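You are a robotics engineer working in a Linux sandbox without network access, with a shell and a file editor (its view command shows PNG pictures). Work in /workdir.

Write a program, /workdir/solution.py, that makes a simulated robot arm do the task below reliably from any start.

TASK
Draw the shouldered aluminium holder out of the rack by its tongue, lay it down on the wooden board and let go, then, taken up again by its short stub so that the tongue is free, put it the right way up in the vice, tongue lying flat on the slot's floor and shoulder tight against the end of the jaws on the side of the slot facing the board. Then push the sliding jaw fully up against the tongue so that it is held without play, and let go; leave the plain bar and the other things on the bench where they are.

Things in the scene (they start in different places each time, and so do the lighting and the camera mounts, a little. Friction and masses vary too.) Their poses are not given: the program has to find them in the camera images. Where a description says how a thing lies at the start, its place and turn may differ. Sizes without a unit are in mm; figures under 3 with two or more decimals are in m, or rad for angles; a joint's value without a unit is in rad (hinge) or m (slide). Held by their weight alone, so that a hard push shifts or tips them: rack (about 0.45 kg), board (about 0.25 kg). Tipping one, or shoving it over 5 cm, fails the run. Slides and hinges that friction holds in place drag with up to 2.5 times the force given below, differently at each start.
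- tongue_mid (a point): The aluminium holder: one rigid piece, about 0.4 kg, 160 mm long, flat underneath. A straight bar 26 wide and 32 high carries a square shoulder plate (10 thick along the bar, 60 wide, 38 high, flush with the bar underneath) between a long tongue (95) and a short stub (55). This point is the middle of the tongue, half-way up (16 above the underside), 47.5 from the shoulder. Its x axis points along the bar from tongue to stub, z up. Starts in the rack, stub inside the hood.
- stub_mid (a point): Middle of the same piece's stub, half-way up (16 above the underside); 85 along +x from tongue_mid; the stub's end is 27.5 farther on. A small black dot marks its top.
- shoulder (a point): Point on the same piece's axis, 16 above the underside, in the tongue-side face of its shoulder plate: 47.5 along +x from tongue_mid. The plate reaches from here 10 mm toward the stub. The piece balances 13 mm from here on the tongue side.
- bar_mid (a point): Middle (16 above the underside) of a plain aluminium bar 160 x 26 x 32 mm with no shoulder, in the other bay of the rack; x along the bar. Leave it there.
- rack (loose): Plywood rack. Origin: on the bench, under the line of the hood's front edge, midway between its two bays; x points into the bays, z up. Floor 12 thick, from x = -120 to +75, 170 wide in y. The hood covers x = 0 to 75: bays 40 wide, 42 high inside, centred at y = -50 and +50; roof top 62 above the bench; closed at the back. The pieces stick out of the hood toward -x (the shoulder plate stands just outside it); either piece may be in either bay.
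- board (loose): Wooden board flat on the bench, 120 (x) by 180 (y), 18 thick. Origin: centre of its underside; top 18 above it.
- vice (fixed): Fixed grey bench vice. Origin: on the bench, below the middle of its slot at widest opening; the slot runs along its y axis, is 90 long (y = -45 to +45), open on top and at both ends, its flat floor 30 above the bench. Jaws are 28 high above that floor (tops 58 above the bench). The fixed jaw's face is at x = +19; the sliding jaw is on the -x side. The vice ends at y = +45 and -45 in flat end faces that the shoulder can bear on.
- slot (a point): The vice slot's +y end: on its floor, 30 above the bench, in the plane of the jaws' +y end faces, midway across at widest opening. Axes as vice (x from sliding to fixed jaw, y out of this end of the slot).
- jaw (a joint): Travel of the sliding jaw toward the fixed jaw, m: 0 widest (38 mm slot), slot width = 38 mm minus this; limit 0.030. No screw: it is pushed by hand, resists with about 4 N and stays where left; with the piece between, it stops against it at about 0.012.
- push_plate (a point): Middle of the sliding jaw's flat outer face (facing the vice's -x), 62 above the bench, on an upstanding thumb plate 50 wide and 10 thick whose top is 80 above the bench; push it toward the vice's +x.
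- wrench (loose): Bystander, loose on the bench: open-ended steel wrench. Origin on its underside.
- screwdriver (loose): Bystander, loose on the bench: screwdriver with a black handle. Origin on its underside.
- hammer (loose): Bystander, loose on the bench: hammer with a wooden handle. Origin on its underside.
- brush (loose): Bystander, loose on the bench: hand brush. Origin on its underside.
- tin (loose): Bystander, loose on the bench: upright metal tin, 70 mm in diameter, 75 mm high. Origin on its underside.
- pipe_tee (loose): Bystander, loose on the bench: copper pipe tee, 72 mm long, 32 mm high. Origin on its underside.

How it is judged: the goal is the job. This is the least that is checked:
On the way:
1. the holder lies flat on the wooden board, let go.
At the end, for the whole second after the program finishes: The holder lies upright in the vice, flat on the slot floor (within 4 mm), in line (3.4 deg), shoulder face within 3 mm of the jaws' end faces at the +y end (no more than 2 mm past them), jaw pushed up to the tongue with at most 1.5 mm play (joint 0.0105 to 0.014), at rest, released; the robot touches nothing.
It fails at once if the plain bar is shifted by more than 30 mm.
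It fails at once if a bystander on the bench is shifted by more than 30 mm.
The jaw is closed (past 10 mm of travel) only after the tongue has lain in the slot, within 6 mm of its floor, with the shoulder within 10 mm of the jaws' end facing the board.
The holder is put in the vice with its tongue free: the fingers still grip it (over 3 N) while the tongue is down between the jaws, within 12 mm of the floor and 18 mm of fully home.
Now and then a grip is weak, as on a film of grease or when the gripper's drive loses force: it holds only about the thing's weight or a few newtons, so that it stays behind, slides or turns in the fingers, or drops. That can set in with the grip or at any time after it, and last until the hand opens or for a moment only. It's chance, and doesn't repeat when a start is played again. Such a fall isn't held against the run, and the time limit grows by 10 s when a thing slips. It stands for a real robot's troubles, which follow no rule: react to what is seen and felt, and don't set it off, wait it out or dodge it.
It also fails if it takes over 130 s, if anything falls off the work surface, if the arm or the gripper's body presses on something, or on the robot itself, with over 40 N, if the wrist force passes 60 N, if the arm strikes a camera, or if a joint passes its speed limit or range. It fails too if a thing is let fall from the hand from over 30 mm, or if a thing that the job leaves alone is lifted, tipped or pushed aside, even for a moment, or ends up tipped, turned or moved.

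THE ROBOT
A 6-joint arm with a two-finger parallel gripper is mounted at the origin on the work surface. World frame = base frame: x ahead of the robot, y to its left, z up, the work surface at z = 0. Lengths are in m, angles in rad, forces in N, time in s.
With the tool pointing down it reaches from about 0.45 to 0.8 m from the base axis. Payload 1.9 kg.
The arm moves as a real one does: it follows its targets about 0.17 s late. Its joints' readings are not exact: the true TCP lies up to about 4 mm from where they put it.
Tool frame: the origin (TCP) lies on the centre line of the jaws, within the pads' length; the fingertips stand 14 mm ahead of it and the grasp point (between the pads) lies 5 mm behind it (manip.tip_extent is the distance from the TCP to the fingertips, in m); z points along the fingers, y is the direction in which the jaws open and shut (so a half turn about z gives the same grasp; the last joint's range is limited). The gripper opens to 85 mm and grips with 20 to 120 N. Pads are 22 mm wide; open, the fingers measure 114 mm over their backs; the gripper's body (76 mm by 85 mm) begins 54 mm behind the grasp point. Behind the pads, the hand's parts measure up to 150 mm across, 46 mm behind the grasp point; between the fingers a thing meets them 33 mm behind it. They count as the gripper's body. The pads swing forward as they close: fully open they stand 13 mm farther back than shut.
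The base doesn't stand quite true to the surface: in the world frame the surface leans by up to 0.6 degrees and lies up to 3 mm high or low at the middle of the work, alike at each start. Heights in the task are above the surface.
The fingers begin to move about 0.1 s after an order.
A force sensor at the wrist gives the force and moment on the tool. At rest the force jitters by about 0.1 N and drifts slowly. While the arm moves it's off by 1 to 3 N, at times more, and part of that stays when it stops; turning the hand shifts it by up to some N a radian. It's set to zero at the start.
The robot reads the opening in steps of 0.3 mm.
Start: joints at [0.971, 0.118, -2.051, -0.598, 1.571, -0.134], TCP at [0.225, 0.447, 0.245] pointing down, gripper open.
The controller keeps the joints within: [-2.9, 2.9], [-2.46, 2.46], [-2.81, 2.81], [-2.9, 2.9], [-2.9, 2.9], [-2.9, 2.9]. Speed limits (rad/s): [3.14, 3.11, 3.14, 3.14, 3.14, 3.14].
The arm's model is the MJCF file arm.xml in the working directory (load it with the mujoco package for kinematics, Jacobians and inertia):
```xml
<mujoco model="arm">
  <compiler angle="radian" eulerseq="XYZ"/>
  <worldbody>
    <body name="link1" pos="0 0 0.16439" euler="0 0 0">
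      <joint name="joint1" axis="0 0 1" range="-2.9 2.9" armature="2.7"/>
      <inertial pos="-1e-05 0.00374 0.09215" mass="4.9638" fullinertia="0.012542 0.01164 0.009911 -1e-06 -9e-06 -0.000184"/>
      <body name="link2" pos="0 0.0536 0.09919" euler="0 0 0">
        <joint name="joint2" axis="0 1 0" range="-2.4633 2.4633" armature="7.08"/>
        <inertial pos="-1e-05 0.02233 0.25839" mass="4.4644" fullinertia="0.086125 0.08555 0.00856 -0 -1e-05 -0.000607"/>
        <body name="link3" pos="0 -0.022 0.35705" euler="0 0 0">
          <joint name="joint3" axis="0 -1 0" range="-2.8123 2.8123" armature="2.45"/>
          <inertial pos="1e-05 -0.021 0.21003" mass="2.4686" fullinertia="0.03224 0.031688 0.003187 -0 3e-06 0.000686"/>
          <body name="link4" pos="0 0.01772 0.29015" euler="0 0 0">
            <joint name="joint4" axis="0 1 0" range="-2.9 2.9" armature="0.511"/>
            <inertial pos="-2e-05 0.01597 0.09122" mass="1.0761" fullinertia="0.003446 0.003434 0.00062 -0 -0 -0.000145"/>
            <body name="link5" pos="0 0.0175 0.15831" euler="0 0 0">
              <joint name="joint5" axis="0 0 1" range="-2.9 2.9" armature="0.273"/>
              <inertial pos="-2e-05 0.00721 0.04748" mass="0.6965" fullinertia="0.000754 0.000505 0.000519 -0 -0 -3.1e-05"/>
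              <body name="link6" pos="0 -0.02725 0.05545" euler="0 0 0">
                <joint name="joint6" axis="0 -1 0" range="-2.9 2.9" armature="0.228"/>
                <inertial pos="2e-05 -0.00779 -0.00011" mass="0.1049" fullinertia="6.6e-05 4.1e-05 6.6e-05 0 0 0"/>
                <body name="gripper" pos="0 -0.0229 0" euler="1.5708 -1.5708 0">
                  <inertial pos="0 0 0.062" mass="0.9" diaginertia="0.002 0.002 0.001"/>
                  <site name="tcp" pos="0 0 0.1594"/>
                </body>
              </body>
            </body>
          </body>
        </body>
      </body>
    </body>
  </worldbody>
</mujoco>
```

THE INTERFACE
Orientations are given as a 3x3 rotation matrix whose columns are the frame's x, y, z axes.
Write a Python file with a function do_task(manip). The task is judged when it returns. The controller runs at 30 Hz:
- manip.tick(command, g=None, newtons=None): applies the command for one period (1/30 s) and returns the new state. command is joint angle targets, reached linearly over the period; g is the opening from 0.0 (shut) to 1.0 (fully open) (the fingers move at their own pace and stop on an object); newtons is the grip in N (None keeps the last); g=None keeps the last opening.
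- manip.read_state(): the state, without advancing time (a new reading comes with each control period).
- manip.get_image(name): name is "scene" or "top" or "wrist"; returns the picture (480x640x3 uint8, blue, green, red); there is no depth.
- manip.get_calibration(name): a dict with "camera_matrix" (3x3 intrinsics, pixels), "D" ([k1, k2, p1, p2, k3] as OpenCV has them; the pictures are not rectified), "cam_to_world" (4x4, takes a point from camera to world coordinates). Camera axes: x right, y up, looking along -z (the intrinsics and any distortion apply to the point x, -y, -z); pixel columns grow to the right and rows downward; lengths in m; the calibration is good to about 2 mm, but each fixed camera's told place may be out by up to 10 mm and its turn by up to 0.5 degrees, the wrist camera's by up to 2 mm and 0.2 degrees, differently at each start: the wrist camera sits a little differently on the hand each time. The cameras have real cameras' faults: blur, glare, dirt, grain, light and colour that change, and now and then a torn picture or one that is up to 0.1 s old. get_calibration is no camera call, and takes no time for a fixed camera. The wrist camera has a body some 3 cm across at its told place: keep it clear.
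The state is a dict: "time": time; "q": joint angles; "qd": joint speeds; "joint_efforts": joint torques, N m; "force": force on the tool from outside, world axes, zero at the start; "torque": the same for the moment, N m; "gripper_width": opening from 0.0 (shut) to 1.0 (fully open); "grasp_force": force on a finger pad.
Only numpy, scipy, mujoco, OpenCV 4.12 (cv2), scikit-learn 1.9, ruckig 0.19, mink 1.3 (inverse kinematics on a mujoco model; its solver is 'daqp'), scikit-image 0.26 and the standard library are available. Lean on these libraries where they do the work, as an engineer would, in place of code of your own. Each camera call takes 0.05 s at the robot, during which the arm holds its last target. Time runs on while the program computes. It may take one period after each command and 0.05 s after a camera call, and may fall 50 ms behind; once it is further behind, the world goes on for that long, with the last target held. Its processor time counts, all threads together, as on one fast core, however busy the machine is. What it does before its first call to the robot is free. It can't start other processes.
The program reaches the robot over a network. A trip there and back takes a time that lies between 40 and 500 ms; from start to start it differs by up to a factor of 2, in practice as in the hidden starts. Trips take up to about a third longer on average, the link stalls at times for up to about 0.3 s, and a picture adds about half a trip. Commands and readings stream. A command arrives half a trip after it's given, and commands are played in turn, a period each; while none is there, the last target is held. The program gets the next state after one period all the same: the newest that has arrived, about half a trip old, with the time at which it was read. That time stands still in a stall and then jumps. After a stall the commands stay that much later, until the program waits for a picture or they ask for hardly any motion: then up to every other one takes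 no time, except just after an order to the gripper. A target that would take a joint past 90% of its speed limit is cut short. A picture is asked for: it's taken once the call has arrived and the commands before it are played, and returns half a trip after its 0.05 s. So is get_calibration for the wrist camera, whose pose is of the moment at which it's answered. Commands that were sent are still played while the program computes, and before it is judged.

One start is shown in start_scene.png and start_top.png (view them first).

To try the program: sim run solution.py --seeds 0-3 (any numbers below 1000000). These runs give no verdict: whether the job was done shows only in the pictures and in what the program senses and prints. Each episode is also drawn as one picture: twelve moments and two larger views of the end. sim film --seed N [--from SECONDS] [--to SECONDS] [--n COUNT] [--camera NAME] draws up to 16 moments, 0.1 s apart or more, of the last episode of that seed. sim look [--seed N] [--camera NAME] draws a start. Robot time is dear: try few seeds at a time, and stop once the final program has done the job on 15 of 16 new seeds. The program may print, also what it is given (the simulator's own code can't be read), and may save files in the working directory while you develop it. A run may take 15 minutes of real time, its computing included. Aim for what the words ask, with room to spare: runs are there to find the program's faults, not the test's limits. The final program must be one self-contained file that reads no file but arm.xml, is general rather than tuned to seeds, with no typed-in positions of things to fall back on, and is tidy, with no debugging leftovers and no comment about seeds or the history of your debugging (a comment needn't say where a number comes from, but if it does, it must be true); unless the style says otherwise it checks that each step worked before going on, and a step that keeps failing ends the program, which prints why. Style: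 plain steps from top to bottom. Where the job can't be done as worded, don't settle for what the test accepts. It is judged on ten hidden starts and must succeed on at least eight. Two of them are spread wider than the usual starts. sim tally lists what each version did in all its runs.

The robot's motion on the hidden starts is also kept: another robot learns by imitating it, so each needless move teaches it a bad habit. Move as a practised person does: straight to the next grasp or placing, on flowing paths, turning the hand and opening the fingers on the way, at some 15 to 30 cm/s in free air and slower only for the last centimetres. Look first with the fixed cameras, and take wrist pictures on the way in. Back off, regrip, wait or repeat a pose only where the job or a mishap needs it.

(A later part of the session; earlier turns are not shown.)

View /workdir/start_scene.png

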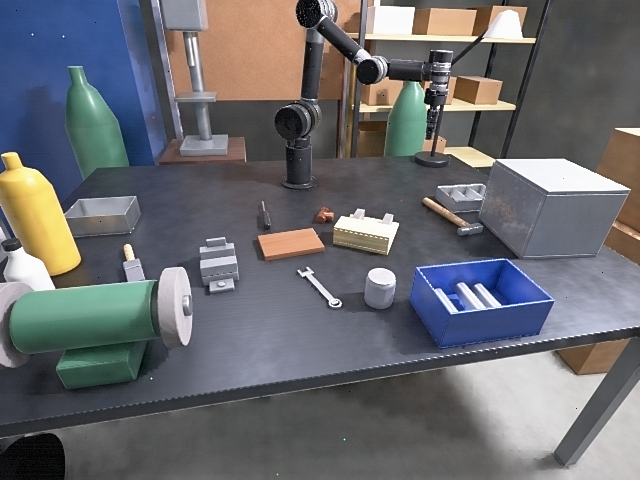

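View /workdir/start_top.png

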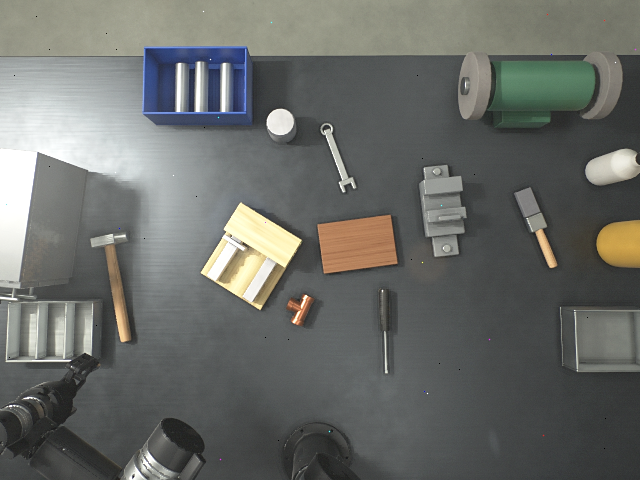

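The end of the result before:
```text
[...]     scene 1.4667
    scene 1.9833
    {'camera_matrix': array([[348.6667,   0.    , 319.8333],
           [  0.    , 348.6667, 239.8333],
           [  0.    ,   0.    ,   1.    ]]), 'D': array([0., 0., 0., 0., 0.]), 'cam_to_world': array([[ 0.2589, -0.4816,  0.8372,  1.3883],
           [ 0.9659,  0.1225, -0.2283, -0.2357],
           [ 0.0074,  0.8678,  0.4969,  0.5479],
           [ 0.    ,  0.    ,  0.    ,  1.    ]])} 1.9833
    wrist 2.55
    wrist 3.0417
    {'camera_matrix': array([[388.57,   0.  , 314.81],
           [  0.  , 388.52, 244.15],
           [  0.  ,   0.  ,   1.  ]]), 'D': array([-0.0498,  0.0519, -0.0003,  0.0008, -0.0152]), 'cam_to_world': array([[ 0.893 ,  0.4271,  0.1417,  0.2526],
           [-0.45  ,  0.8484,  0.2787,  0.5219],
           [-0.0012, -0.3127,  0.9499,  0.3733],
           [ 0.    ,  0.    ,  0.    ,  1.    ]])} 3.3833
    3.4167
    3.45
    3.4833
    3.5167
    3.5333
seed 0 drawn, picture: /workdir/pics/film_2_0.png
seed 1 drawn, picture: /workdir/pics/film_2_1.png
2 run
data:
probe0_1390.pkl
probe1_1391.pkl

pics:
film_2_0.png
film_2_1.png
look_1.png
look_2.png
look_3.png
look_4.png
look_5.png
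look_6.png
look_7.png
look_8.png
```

```bash
cd /workdir; cat > t1.py <<'E'
import pickle,glob,cv2,numpy as np,mujoco
np.set_printoptions(precision=4,suppress=True)
d=pickle.load(open(glob.glob('data/probe0*')[0],'rb'))
m=mujoco.MjModel.from_xml_path('arm.xml');dd=mujoco.MjData(m);dd.qpos[:]=d['s']['q'];mujoco.mj_forward(m,dd)
T=np.eye(4);T[:3,:3]=dd.site_xmat[0].reshape(3,3);T[:3,3]=dd.site_xpos[0];print(T);print(np.linalg.inv(T)@d['wrist_cal']['cam_to_world'])
c=d['top_cal'];K=c['camera_matrix'];C=c['cam_to_world']
def bp(u,v,z):
    r=C[:3,:3]@np.array([(u-K[0,2])/K[0,0],-(v-K[1,2])/K[1,1],-1]);return C[:3,3]+r*(z-C[2,3])/r[2]
print(bp(212,215,.06),bp(322,202,.018),bp(462,228,.058))
cv2.imwrite('m.png',np.vstack([cv2.resize(d['top'][0][160:300,150:550],None,fx=3.5,fy=3.5,interpolation=cv2.INTER_CUBIC),cv2.resize(d['scene'][0][180:320,100:500],None,fx=3.5,fy=3.5,interpolation=cv2.INTER_CUBIC)]))
E
python t1.py
```

View /workdir/m.png

```text
[[ 0.4491  0.8935 -0.0007  0.2244]
 [ 0.8935 -0.4491 -0.001   0.4466]
 [-0.0012 -0.0002 -1.      0.2448]
 [ 0.      0.      0.      1.    ]]
[[-0.0011  0.9502  0.3116  0.0798]
 [ 1.      0.0007  0.0013 -0.0087]
 [ 0.001   0.3116 -0.9502 -0.1285]
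 [ 0.      0.      0.      1.    ]]
[0.578  0.2139 0.06  ] [ 0.6109 -0.0456  0.018 ] [ 0.5416 -0.3738  0.058 ]
```

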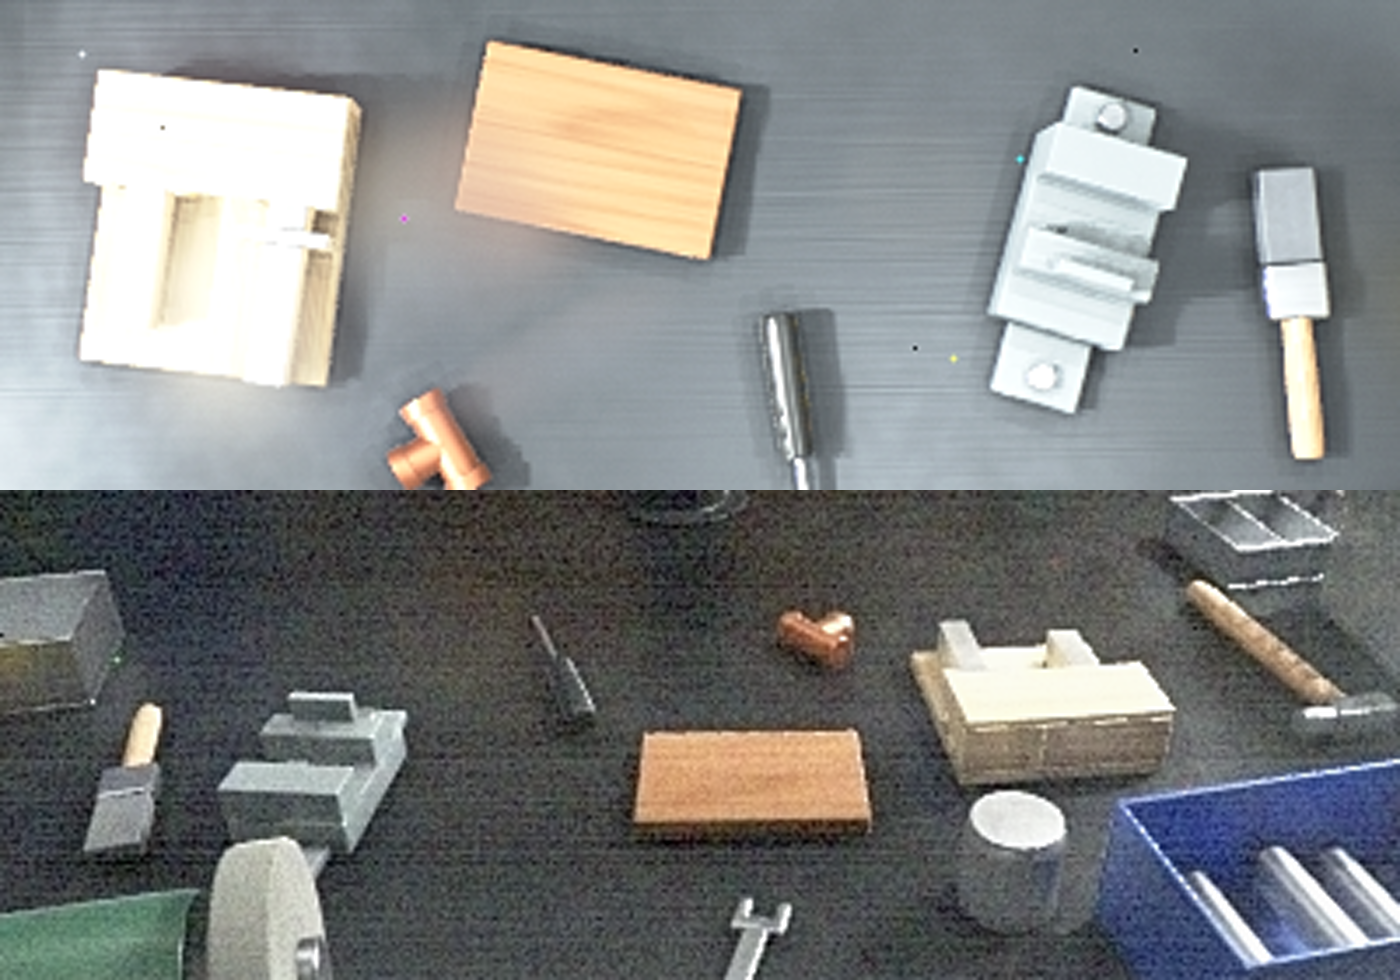

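```bash
cd /workdir; cat > probe2.py <<'E'
import numpy as np, pickle, mujoco
m=mujoco.MjModel.from_xml_path('arm.xml');dd=mujoco.MjData(m)
def fk(q):
    dd.qpos[:]=q;mujoco.mj_kinematics(m,dd);mujoco.mj_comPos(m,dd)
    return dd.site_xpos[0].copy(),dd.site_xmat[0].reshape(3,3).copy()
def Rd(y): return np.array([[np.cos(y),np.sin(y),0],[np.sin(y),-np.cos(y),0],[0,0,-1]])
from scipy.spatial.transform import Rotation as Ro
def ik(p,q):
    q=q.copy();J=np.zeros((6,6))
    for i in range(4):
        x,R=fk(q);mujoco.mj_jacSite(m,dd,J[:3],J[3:],0)
        q+=np.linalg.solve(J,np.r_[p[:3]-x,Ro.from_matrix(Rd(p[3])@R.T).as_rotvec()])
    return q
def do_task(manip):
    np.set_printoptions(precision=4,suppress=True,linewidth=200)
    s=manip.read_state();q=s['q'].copy();x,R=fk(q);cur=np.r_[x,np.arctan2(R[1,0],R[0,0])]
    D={'shots':[],'log':[]}
    for n in('top','scene'): D[n]=(manip.get_image(n),manip.get_calibration(n))
    def go(p,T,g=None,stop=None):
        nonlocal q,cur
        a=cur.copy();n=int(T*30);p=np.array(p,float)
        for i in range(1,n+1):
            u=i/n
            if stop is None:u=u**3*(10-15*u+6*u*u)
            cur=a+(p-a)*u;q=ik(cur,q);s=manip.tick(q,g);D['log'].append((cur.copy(),s))
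            if stop and stop(s):break
    def shot():
        go(cur,.3);im=manip.get_image('wrist');D['shots'].append((im,manip.get_calibration('wrist'),manip.read_state()))
    for p,T in [((.50,.18,.2,-.1),1.6),((.52,.165,.13,-.1),.8),((.61,-.0,.2,1.4),1.6),((.545,-.30,.2,1.3),1.6),((.545,-.30,.14,1.3),.6),((.53,-.42,.15,1.3),.8),((.47,-.37,.15,-.25),1.5),((.5,-.37,.15,-1.8),1.5)]:
        go(p,T);shot()
    go((.45,-.24,.15,1.3),2.2,0.);shot();go((.45,-.24,.03,1.3),1.2);go(cur,.6)
    f0=manip.read_state()['force'][2]
    go((.45,-.24,.005,1.3),6,stop=lambda s:s['force'][2]-f0>8);go(cur,1.);shot()
    for c,s in D['log'][-90::3]:print(s['time'],c[2],fk(s['q'])[0],s['force'])
    go(cur+[0,0,.03,0],.6)
    pickle.dump(D,open('data/p2.pkl','wb'))
E
sim run probe2.py --seeds 0; python -c "
import pickle,cv2,numpy as np
D=pickle.load(open('data/p2.pkl','rb'));a=[s[0] for s in D['shots']]
cv2.imwrite('m.png',np.vstack([np.hstack(a[i:i+2]) for i in (0,2,4)]));cv2.imwrite('m2.png',np.vstack([np.hstack(a[i:i+2]) for i in (6,8)]))"
```

View /workdir/m.png

View /workdir/m2.png

```text
seed 0: stopped at 28.02 s: the force at the wrist passed 60 N (28.02 s)
  peaks (forces smoothed over 0.04 s; joint_speed as a share of its limit): {'wrist_N': 60.79, 'joint_speed': 0.79}
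seed 0 drawn, picture: /workdir/pics/film_3_0.png
1 run
Traceback (most recent call last):
  File "<string>", line 3, in <module>
    D=pickle.load(open('data/p2.pkl','rb'));a=[s[0] for s in D['shots']]
                  ~~~~^^^^^^^^^^^^^^^^^^^^
FileNotFoundError: [Errno 2] No such file or directory: 'data/p2.pkl'
```

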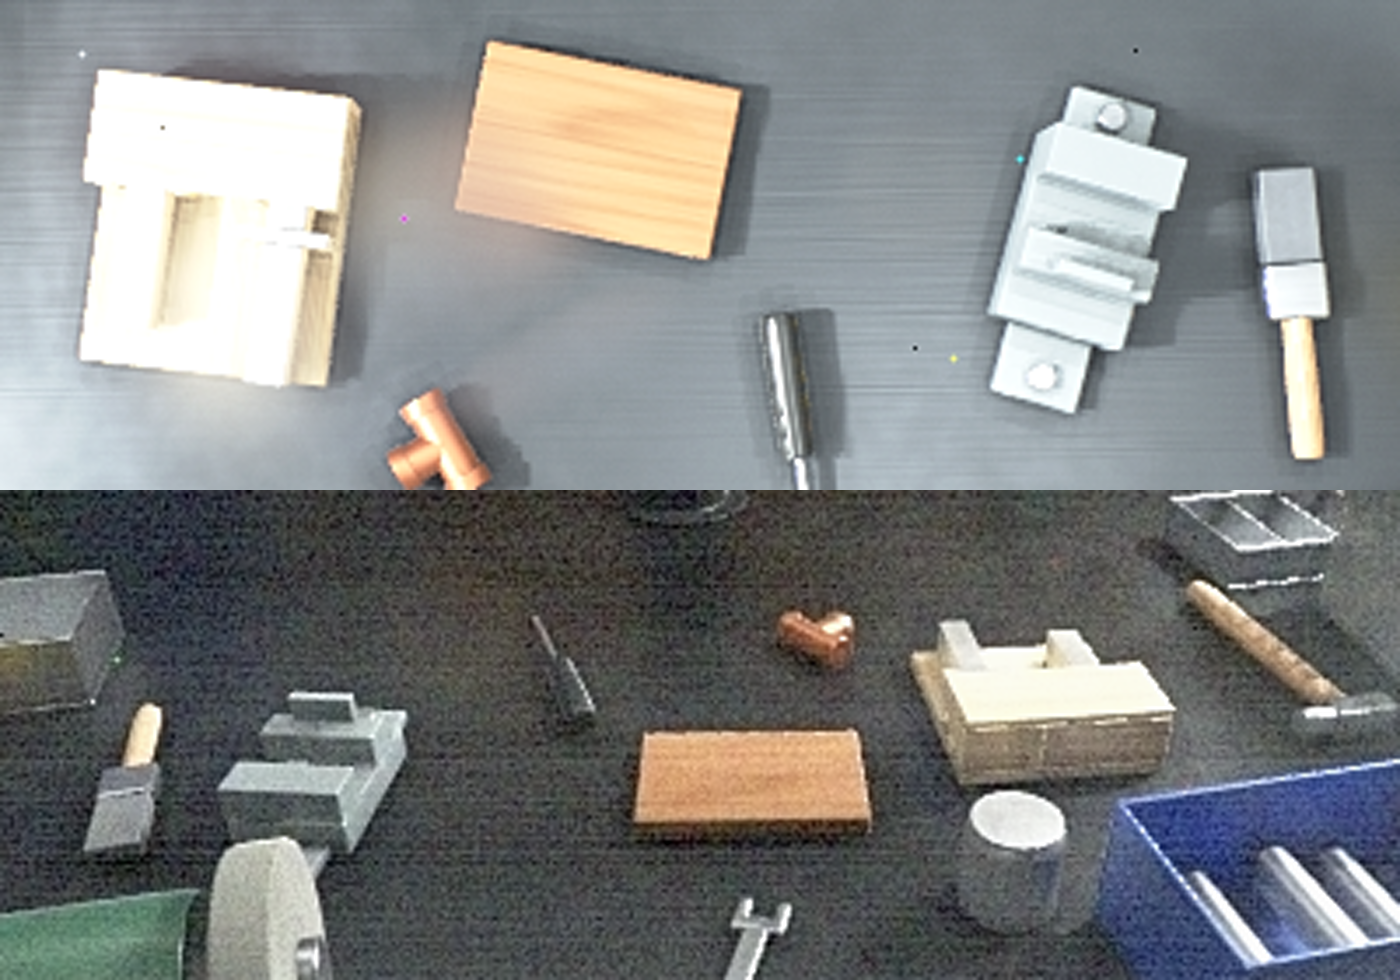

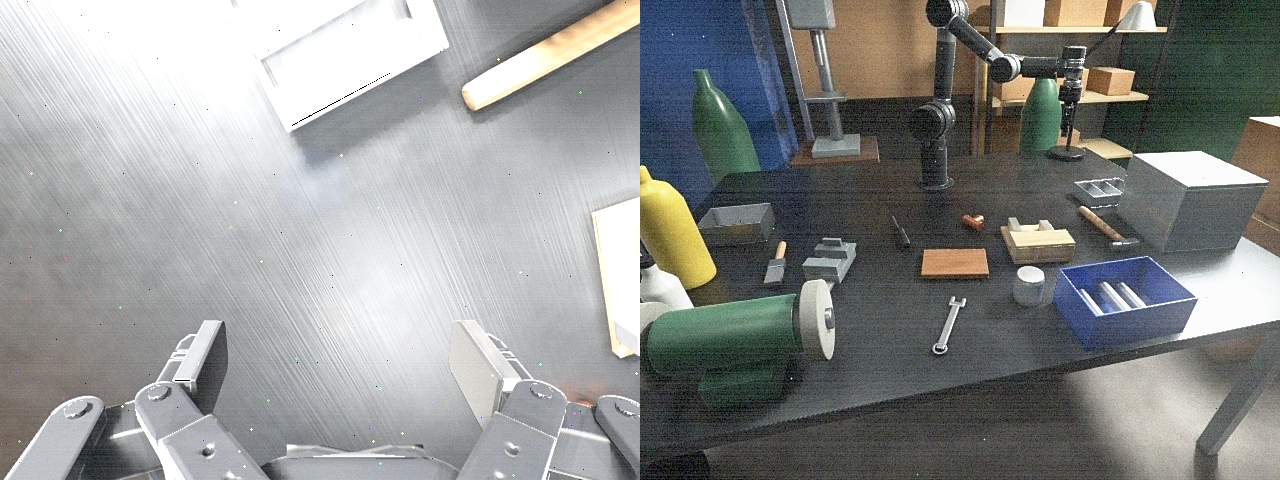

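```bash
cd /workdir; python - <<'E'
s=open('probe2.py').read()
s=s.replace("go((.45,-.24,.03,1.3),1.2);go(cur,.6)","pickle.dump(D,open('data/p2.pkl','wb'));go((.45,-.24,.021,1.3),1.2);go(cur,.6)")
s=s.replace("go((.45,-.24,.005,1.3),6,stop=lambda s:s['force'][2]-f0>8)","go((.45,-.24,.008,1.3),11,stop=lambda s:s['force'][2]-f0>3)")
open('probe2.py','w').write(s)
E
sim run probe2.py --seeds 0; python -c "
import pickle,cv2,numpy as np
D=pickle.load(open('data/p2.pkl','rb'));a=[s[0] for s in D['shots']];a.append(a[-1])
cv2.imwrite('m.png',np.vstack([np.hstack(a[i:i+2]) for i in (0,2,4)]));cv2.imwrite('m2.png',np.vstack([np.hstack(a[i:i+2]) for i in (6,8)]))"
```

View /workdir/m.png

View /workdir/m2.png

```text
seed 0: ran (32.49 s)
  peaks (forces smoothed over 0.04 s; joint_speed as a share of its limit): {'wrist_N': 18.28, 'joint_speed': 0.79}
  printed:
    26.5667 0.017533333333333328 [ 0.45  -0.24   0.018] [-1.5591  0.0346  0.134 ]
    26.675 0.01741515151515151 [ 0.45   -0.24    0.0179] [-1.5377  0.2251  0.0766]
    26.775 0.01729696969696969 [ 0.45   -0.24    0.0178] [-1.6635  0.1617 -0.0771]
    26.875 0.017178787878787873 [ 0.45   -0.24    0.0177] [-1.6186  0.1002  0.1461]
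    26.9167 0.017060606060606054 [ 0.45   -0.24    0.0176] [-1.5336  0.149   0.0156]
    26.9167 0.016942424242424238 [ 0.45   -0.24    0.0176] [-1.5336  0.149   0.0156]
    27.15 0.01682424242424242 [ 0.45   -0.24    0.0173] [-1.4742  0.0418  0.0993]
    27.275 0.0167060606060606 [ 0.45   -0.24    0.0172] [-1.4231  0.1314  0.1035]
    27.35 0.016587878787878783 [ 0.45   -0.24    0.0173] [-1.4192  0.007  -0.0495]
    27.4667 0.016469696969696964 [ 0.45   -0.24    0.0171] [-1.5513  0.2729  0.2285]
    27.5667 0.016351515151515145 [ 0.45   -0.24    0.0168] [-1.4893  0.1456  0.1833]
    27.6583 0.01623333333333333 [ 0.45   -0.24    0.0168] [-1.4652  0.3304  0.1474]
    27.775 0.01611515151515151 [ 0.45   -0.24    0.0166] [-1.5727  0.1934  0.0233]
    27.85 0.01599696969696969 [ 0.45   -0.24    0.0165] [-1.7517  0.1935  0.0794]
    27.9583 0.015878787878787874 [ 0.45   -0.24    0.0164] [-1.5818  0.1166 -0.1093]
    28.075 0.015760606060606055 [ 0.45   -0.24    0.0163] [-1.5521  0.1869  0.4402]
    28.1583 0.015642424242424235 [ 0.45   -0.24    0.0161] [-1.8884  0.5096  1.0779]
    28.2583 0.01556363636363636 [ 0.45   -0.24    0.0161] [-3.9895  2.154   3.5863]
    28.375 0.01556363636363636 [ 0.4501 -0.24    0.0161] [-5.7404  3.4453  7.2823]
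    28.4167 0.01556363636363636 [ 0.4501 -0.2401  0.0161] [-6.9277  4.2366  8.4893]
    28.4167 0.01556363636363636 [ 0.4501 -0.2401  0.0161] [-6.9277  4.2366  8.4893]
    28.6583 0.01556363636363636 [ 0.4501 -0.2401  0.0161] [-10.3729   6.8221  13.5255]
    28.7667 0.01556363636363636 [ 0.4502 -0.2401  0.0161] [-10.8489   7.131   13.8438]
    28.85 0.01556363636363636 [ 0.4501 -0.2401  0.0161] [-10.7498   7.315   13.9664]
    28.9583 0.01556363636363636 [ 0.4501 -0.2401  0.0161] [-10.8894   7.3964  13.9206]
    29.075 0.01556363636363636 [ 0.4502 -0.2401  0.0161] [-10.7442   7.2132  13.9878]
    29.1333 0.01556363636363636 [ 0.4501 -0.2401  0.0161] [-11.0491   7.2477  14.0906]
    29.2667 0.01556363636363636 [ 0.4502 -0.2401  0.0161] [-10.848    7.3399  14.0663]
    29.375 0.01556363636363636 [ 0.4502 -0.2401  0.0161] [-10.9512   7.3209  13.9638]
    29.4417 0.01556363636363636 [ 0.4501 -0.2401  0.0161] [-10.9783   7.3459  13.8103]
seed 0 drawn, picture: /workdir/pics/film_4_0.png
1 run
```

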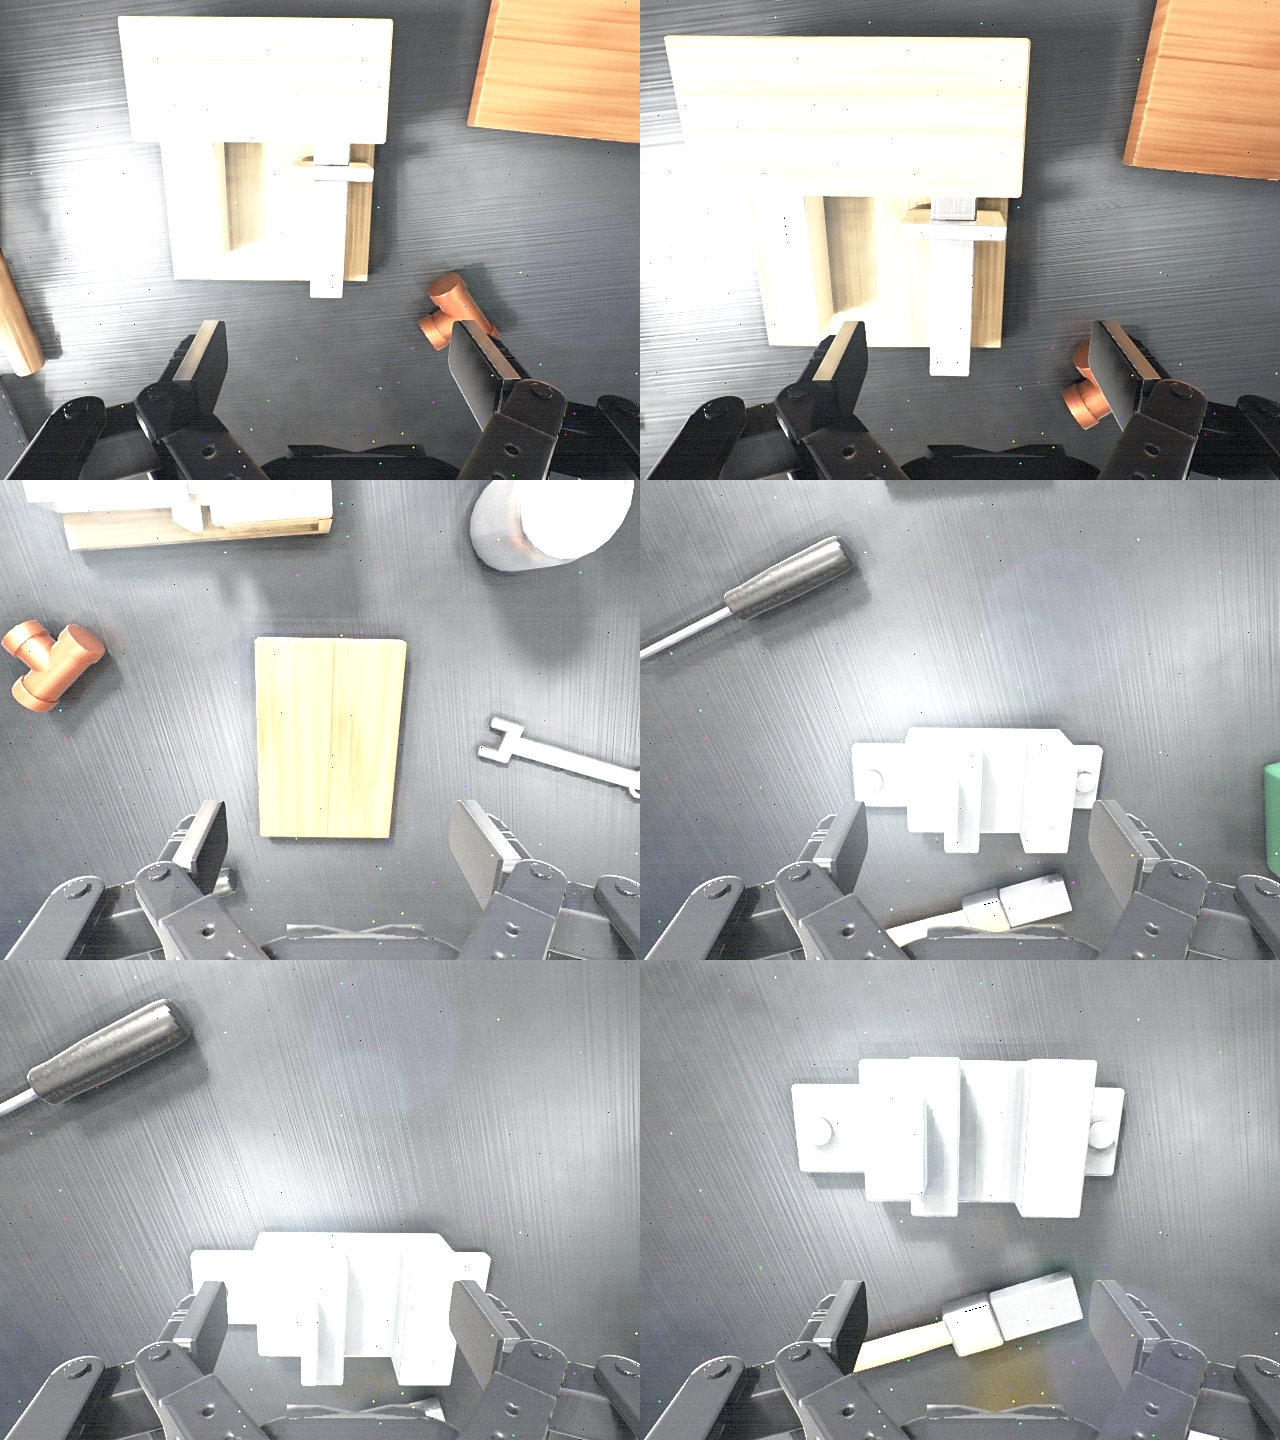

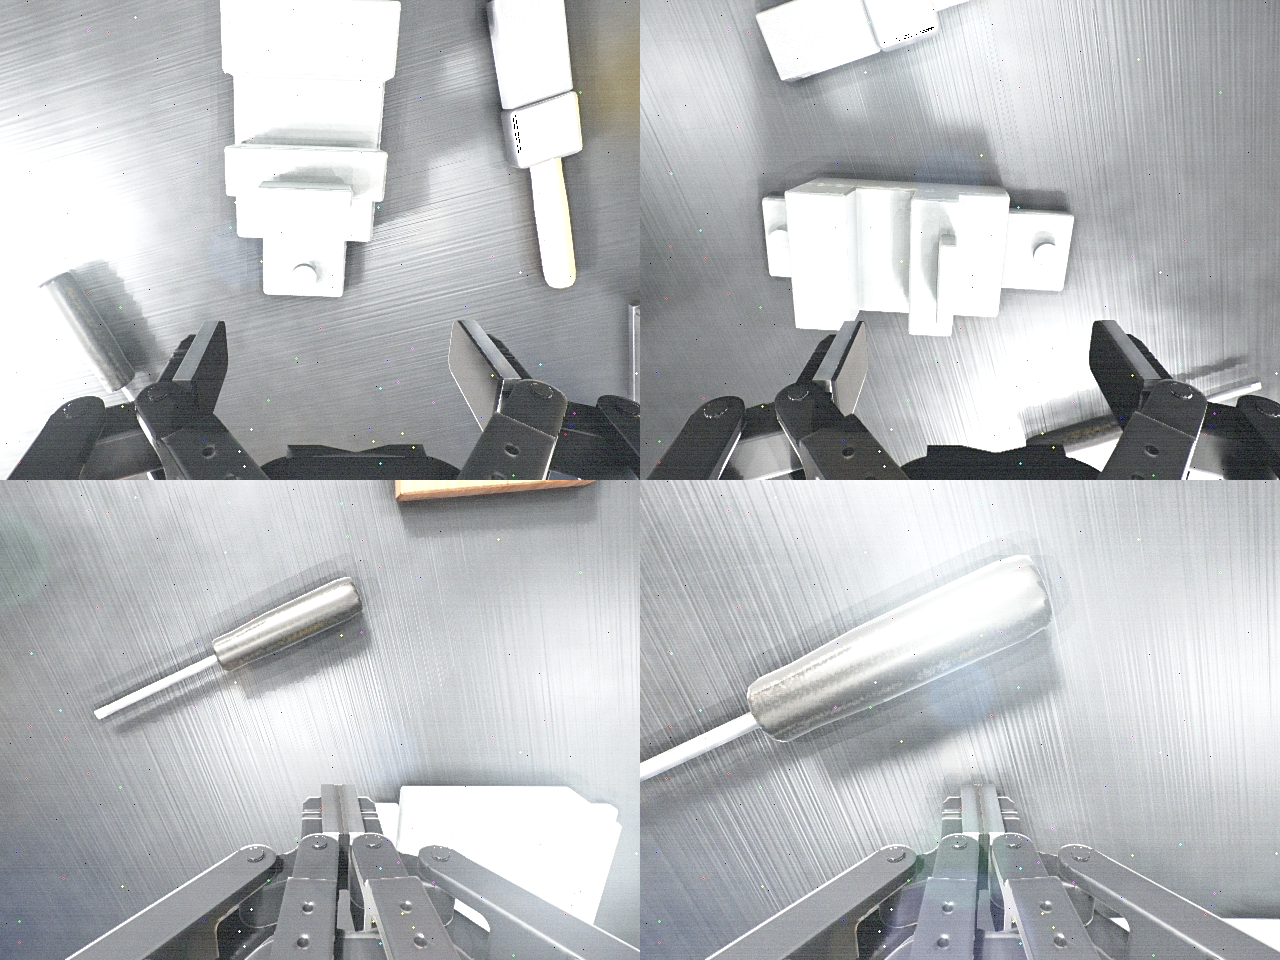

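```bash
cd /workdir; cat > t2.py <<'E'
import pickle,cv2,numpy as np
np.set_printoptions(precision=1,suppress=True)
D=pickle.load(open('data/p2.pkl','rb'))
ims=[]
for k,(x0,y0) in ((5,(130,70)),(7,(90,150)),(6,(130,0)),(4,(150,220))):
    im,c,s=D['shots'][k]
    g=np.clip((im.astype(float)/255)**3*255,0,255).astype(np.uint8)
    h=300 if k==6 else 210
    ims.append(cv2.resize(g[y0:y0+h,x0:x0+380],None,fx=3,fy=3,interpolation=cv2.INTER_CUBIC))
cv2.imwrite('m.png',np.vstack(ims[:2]));cv2.imwrite('m2.png',np.vstack(ims[2:]))
E
python t2.py; for s in $(seq 6 29); do sim look --seed $s --camera top >/dev/null; done; python -c "
import cv2,numpy as np
a=[cv2.imread(f'pics/look_{i}.png')[90:350,90:570] for i in range(9,33)]
cv2.imwrite('m3.png',np.vstack([np.hstack(a[i:i+4]) for i in range(0,24,4)]))"
```

View /workdir/m.png

View /workdir/m3.png

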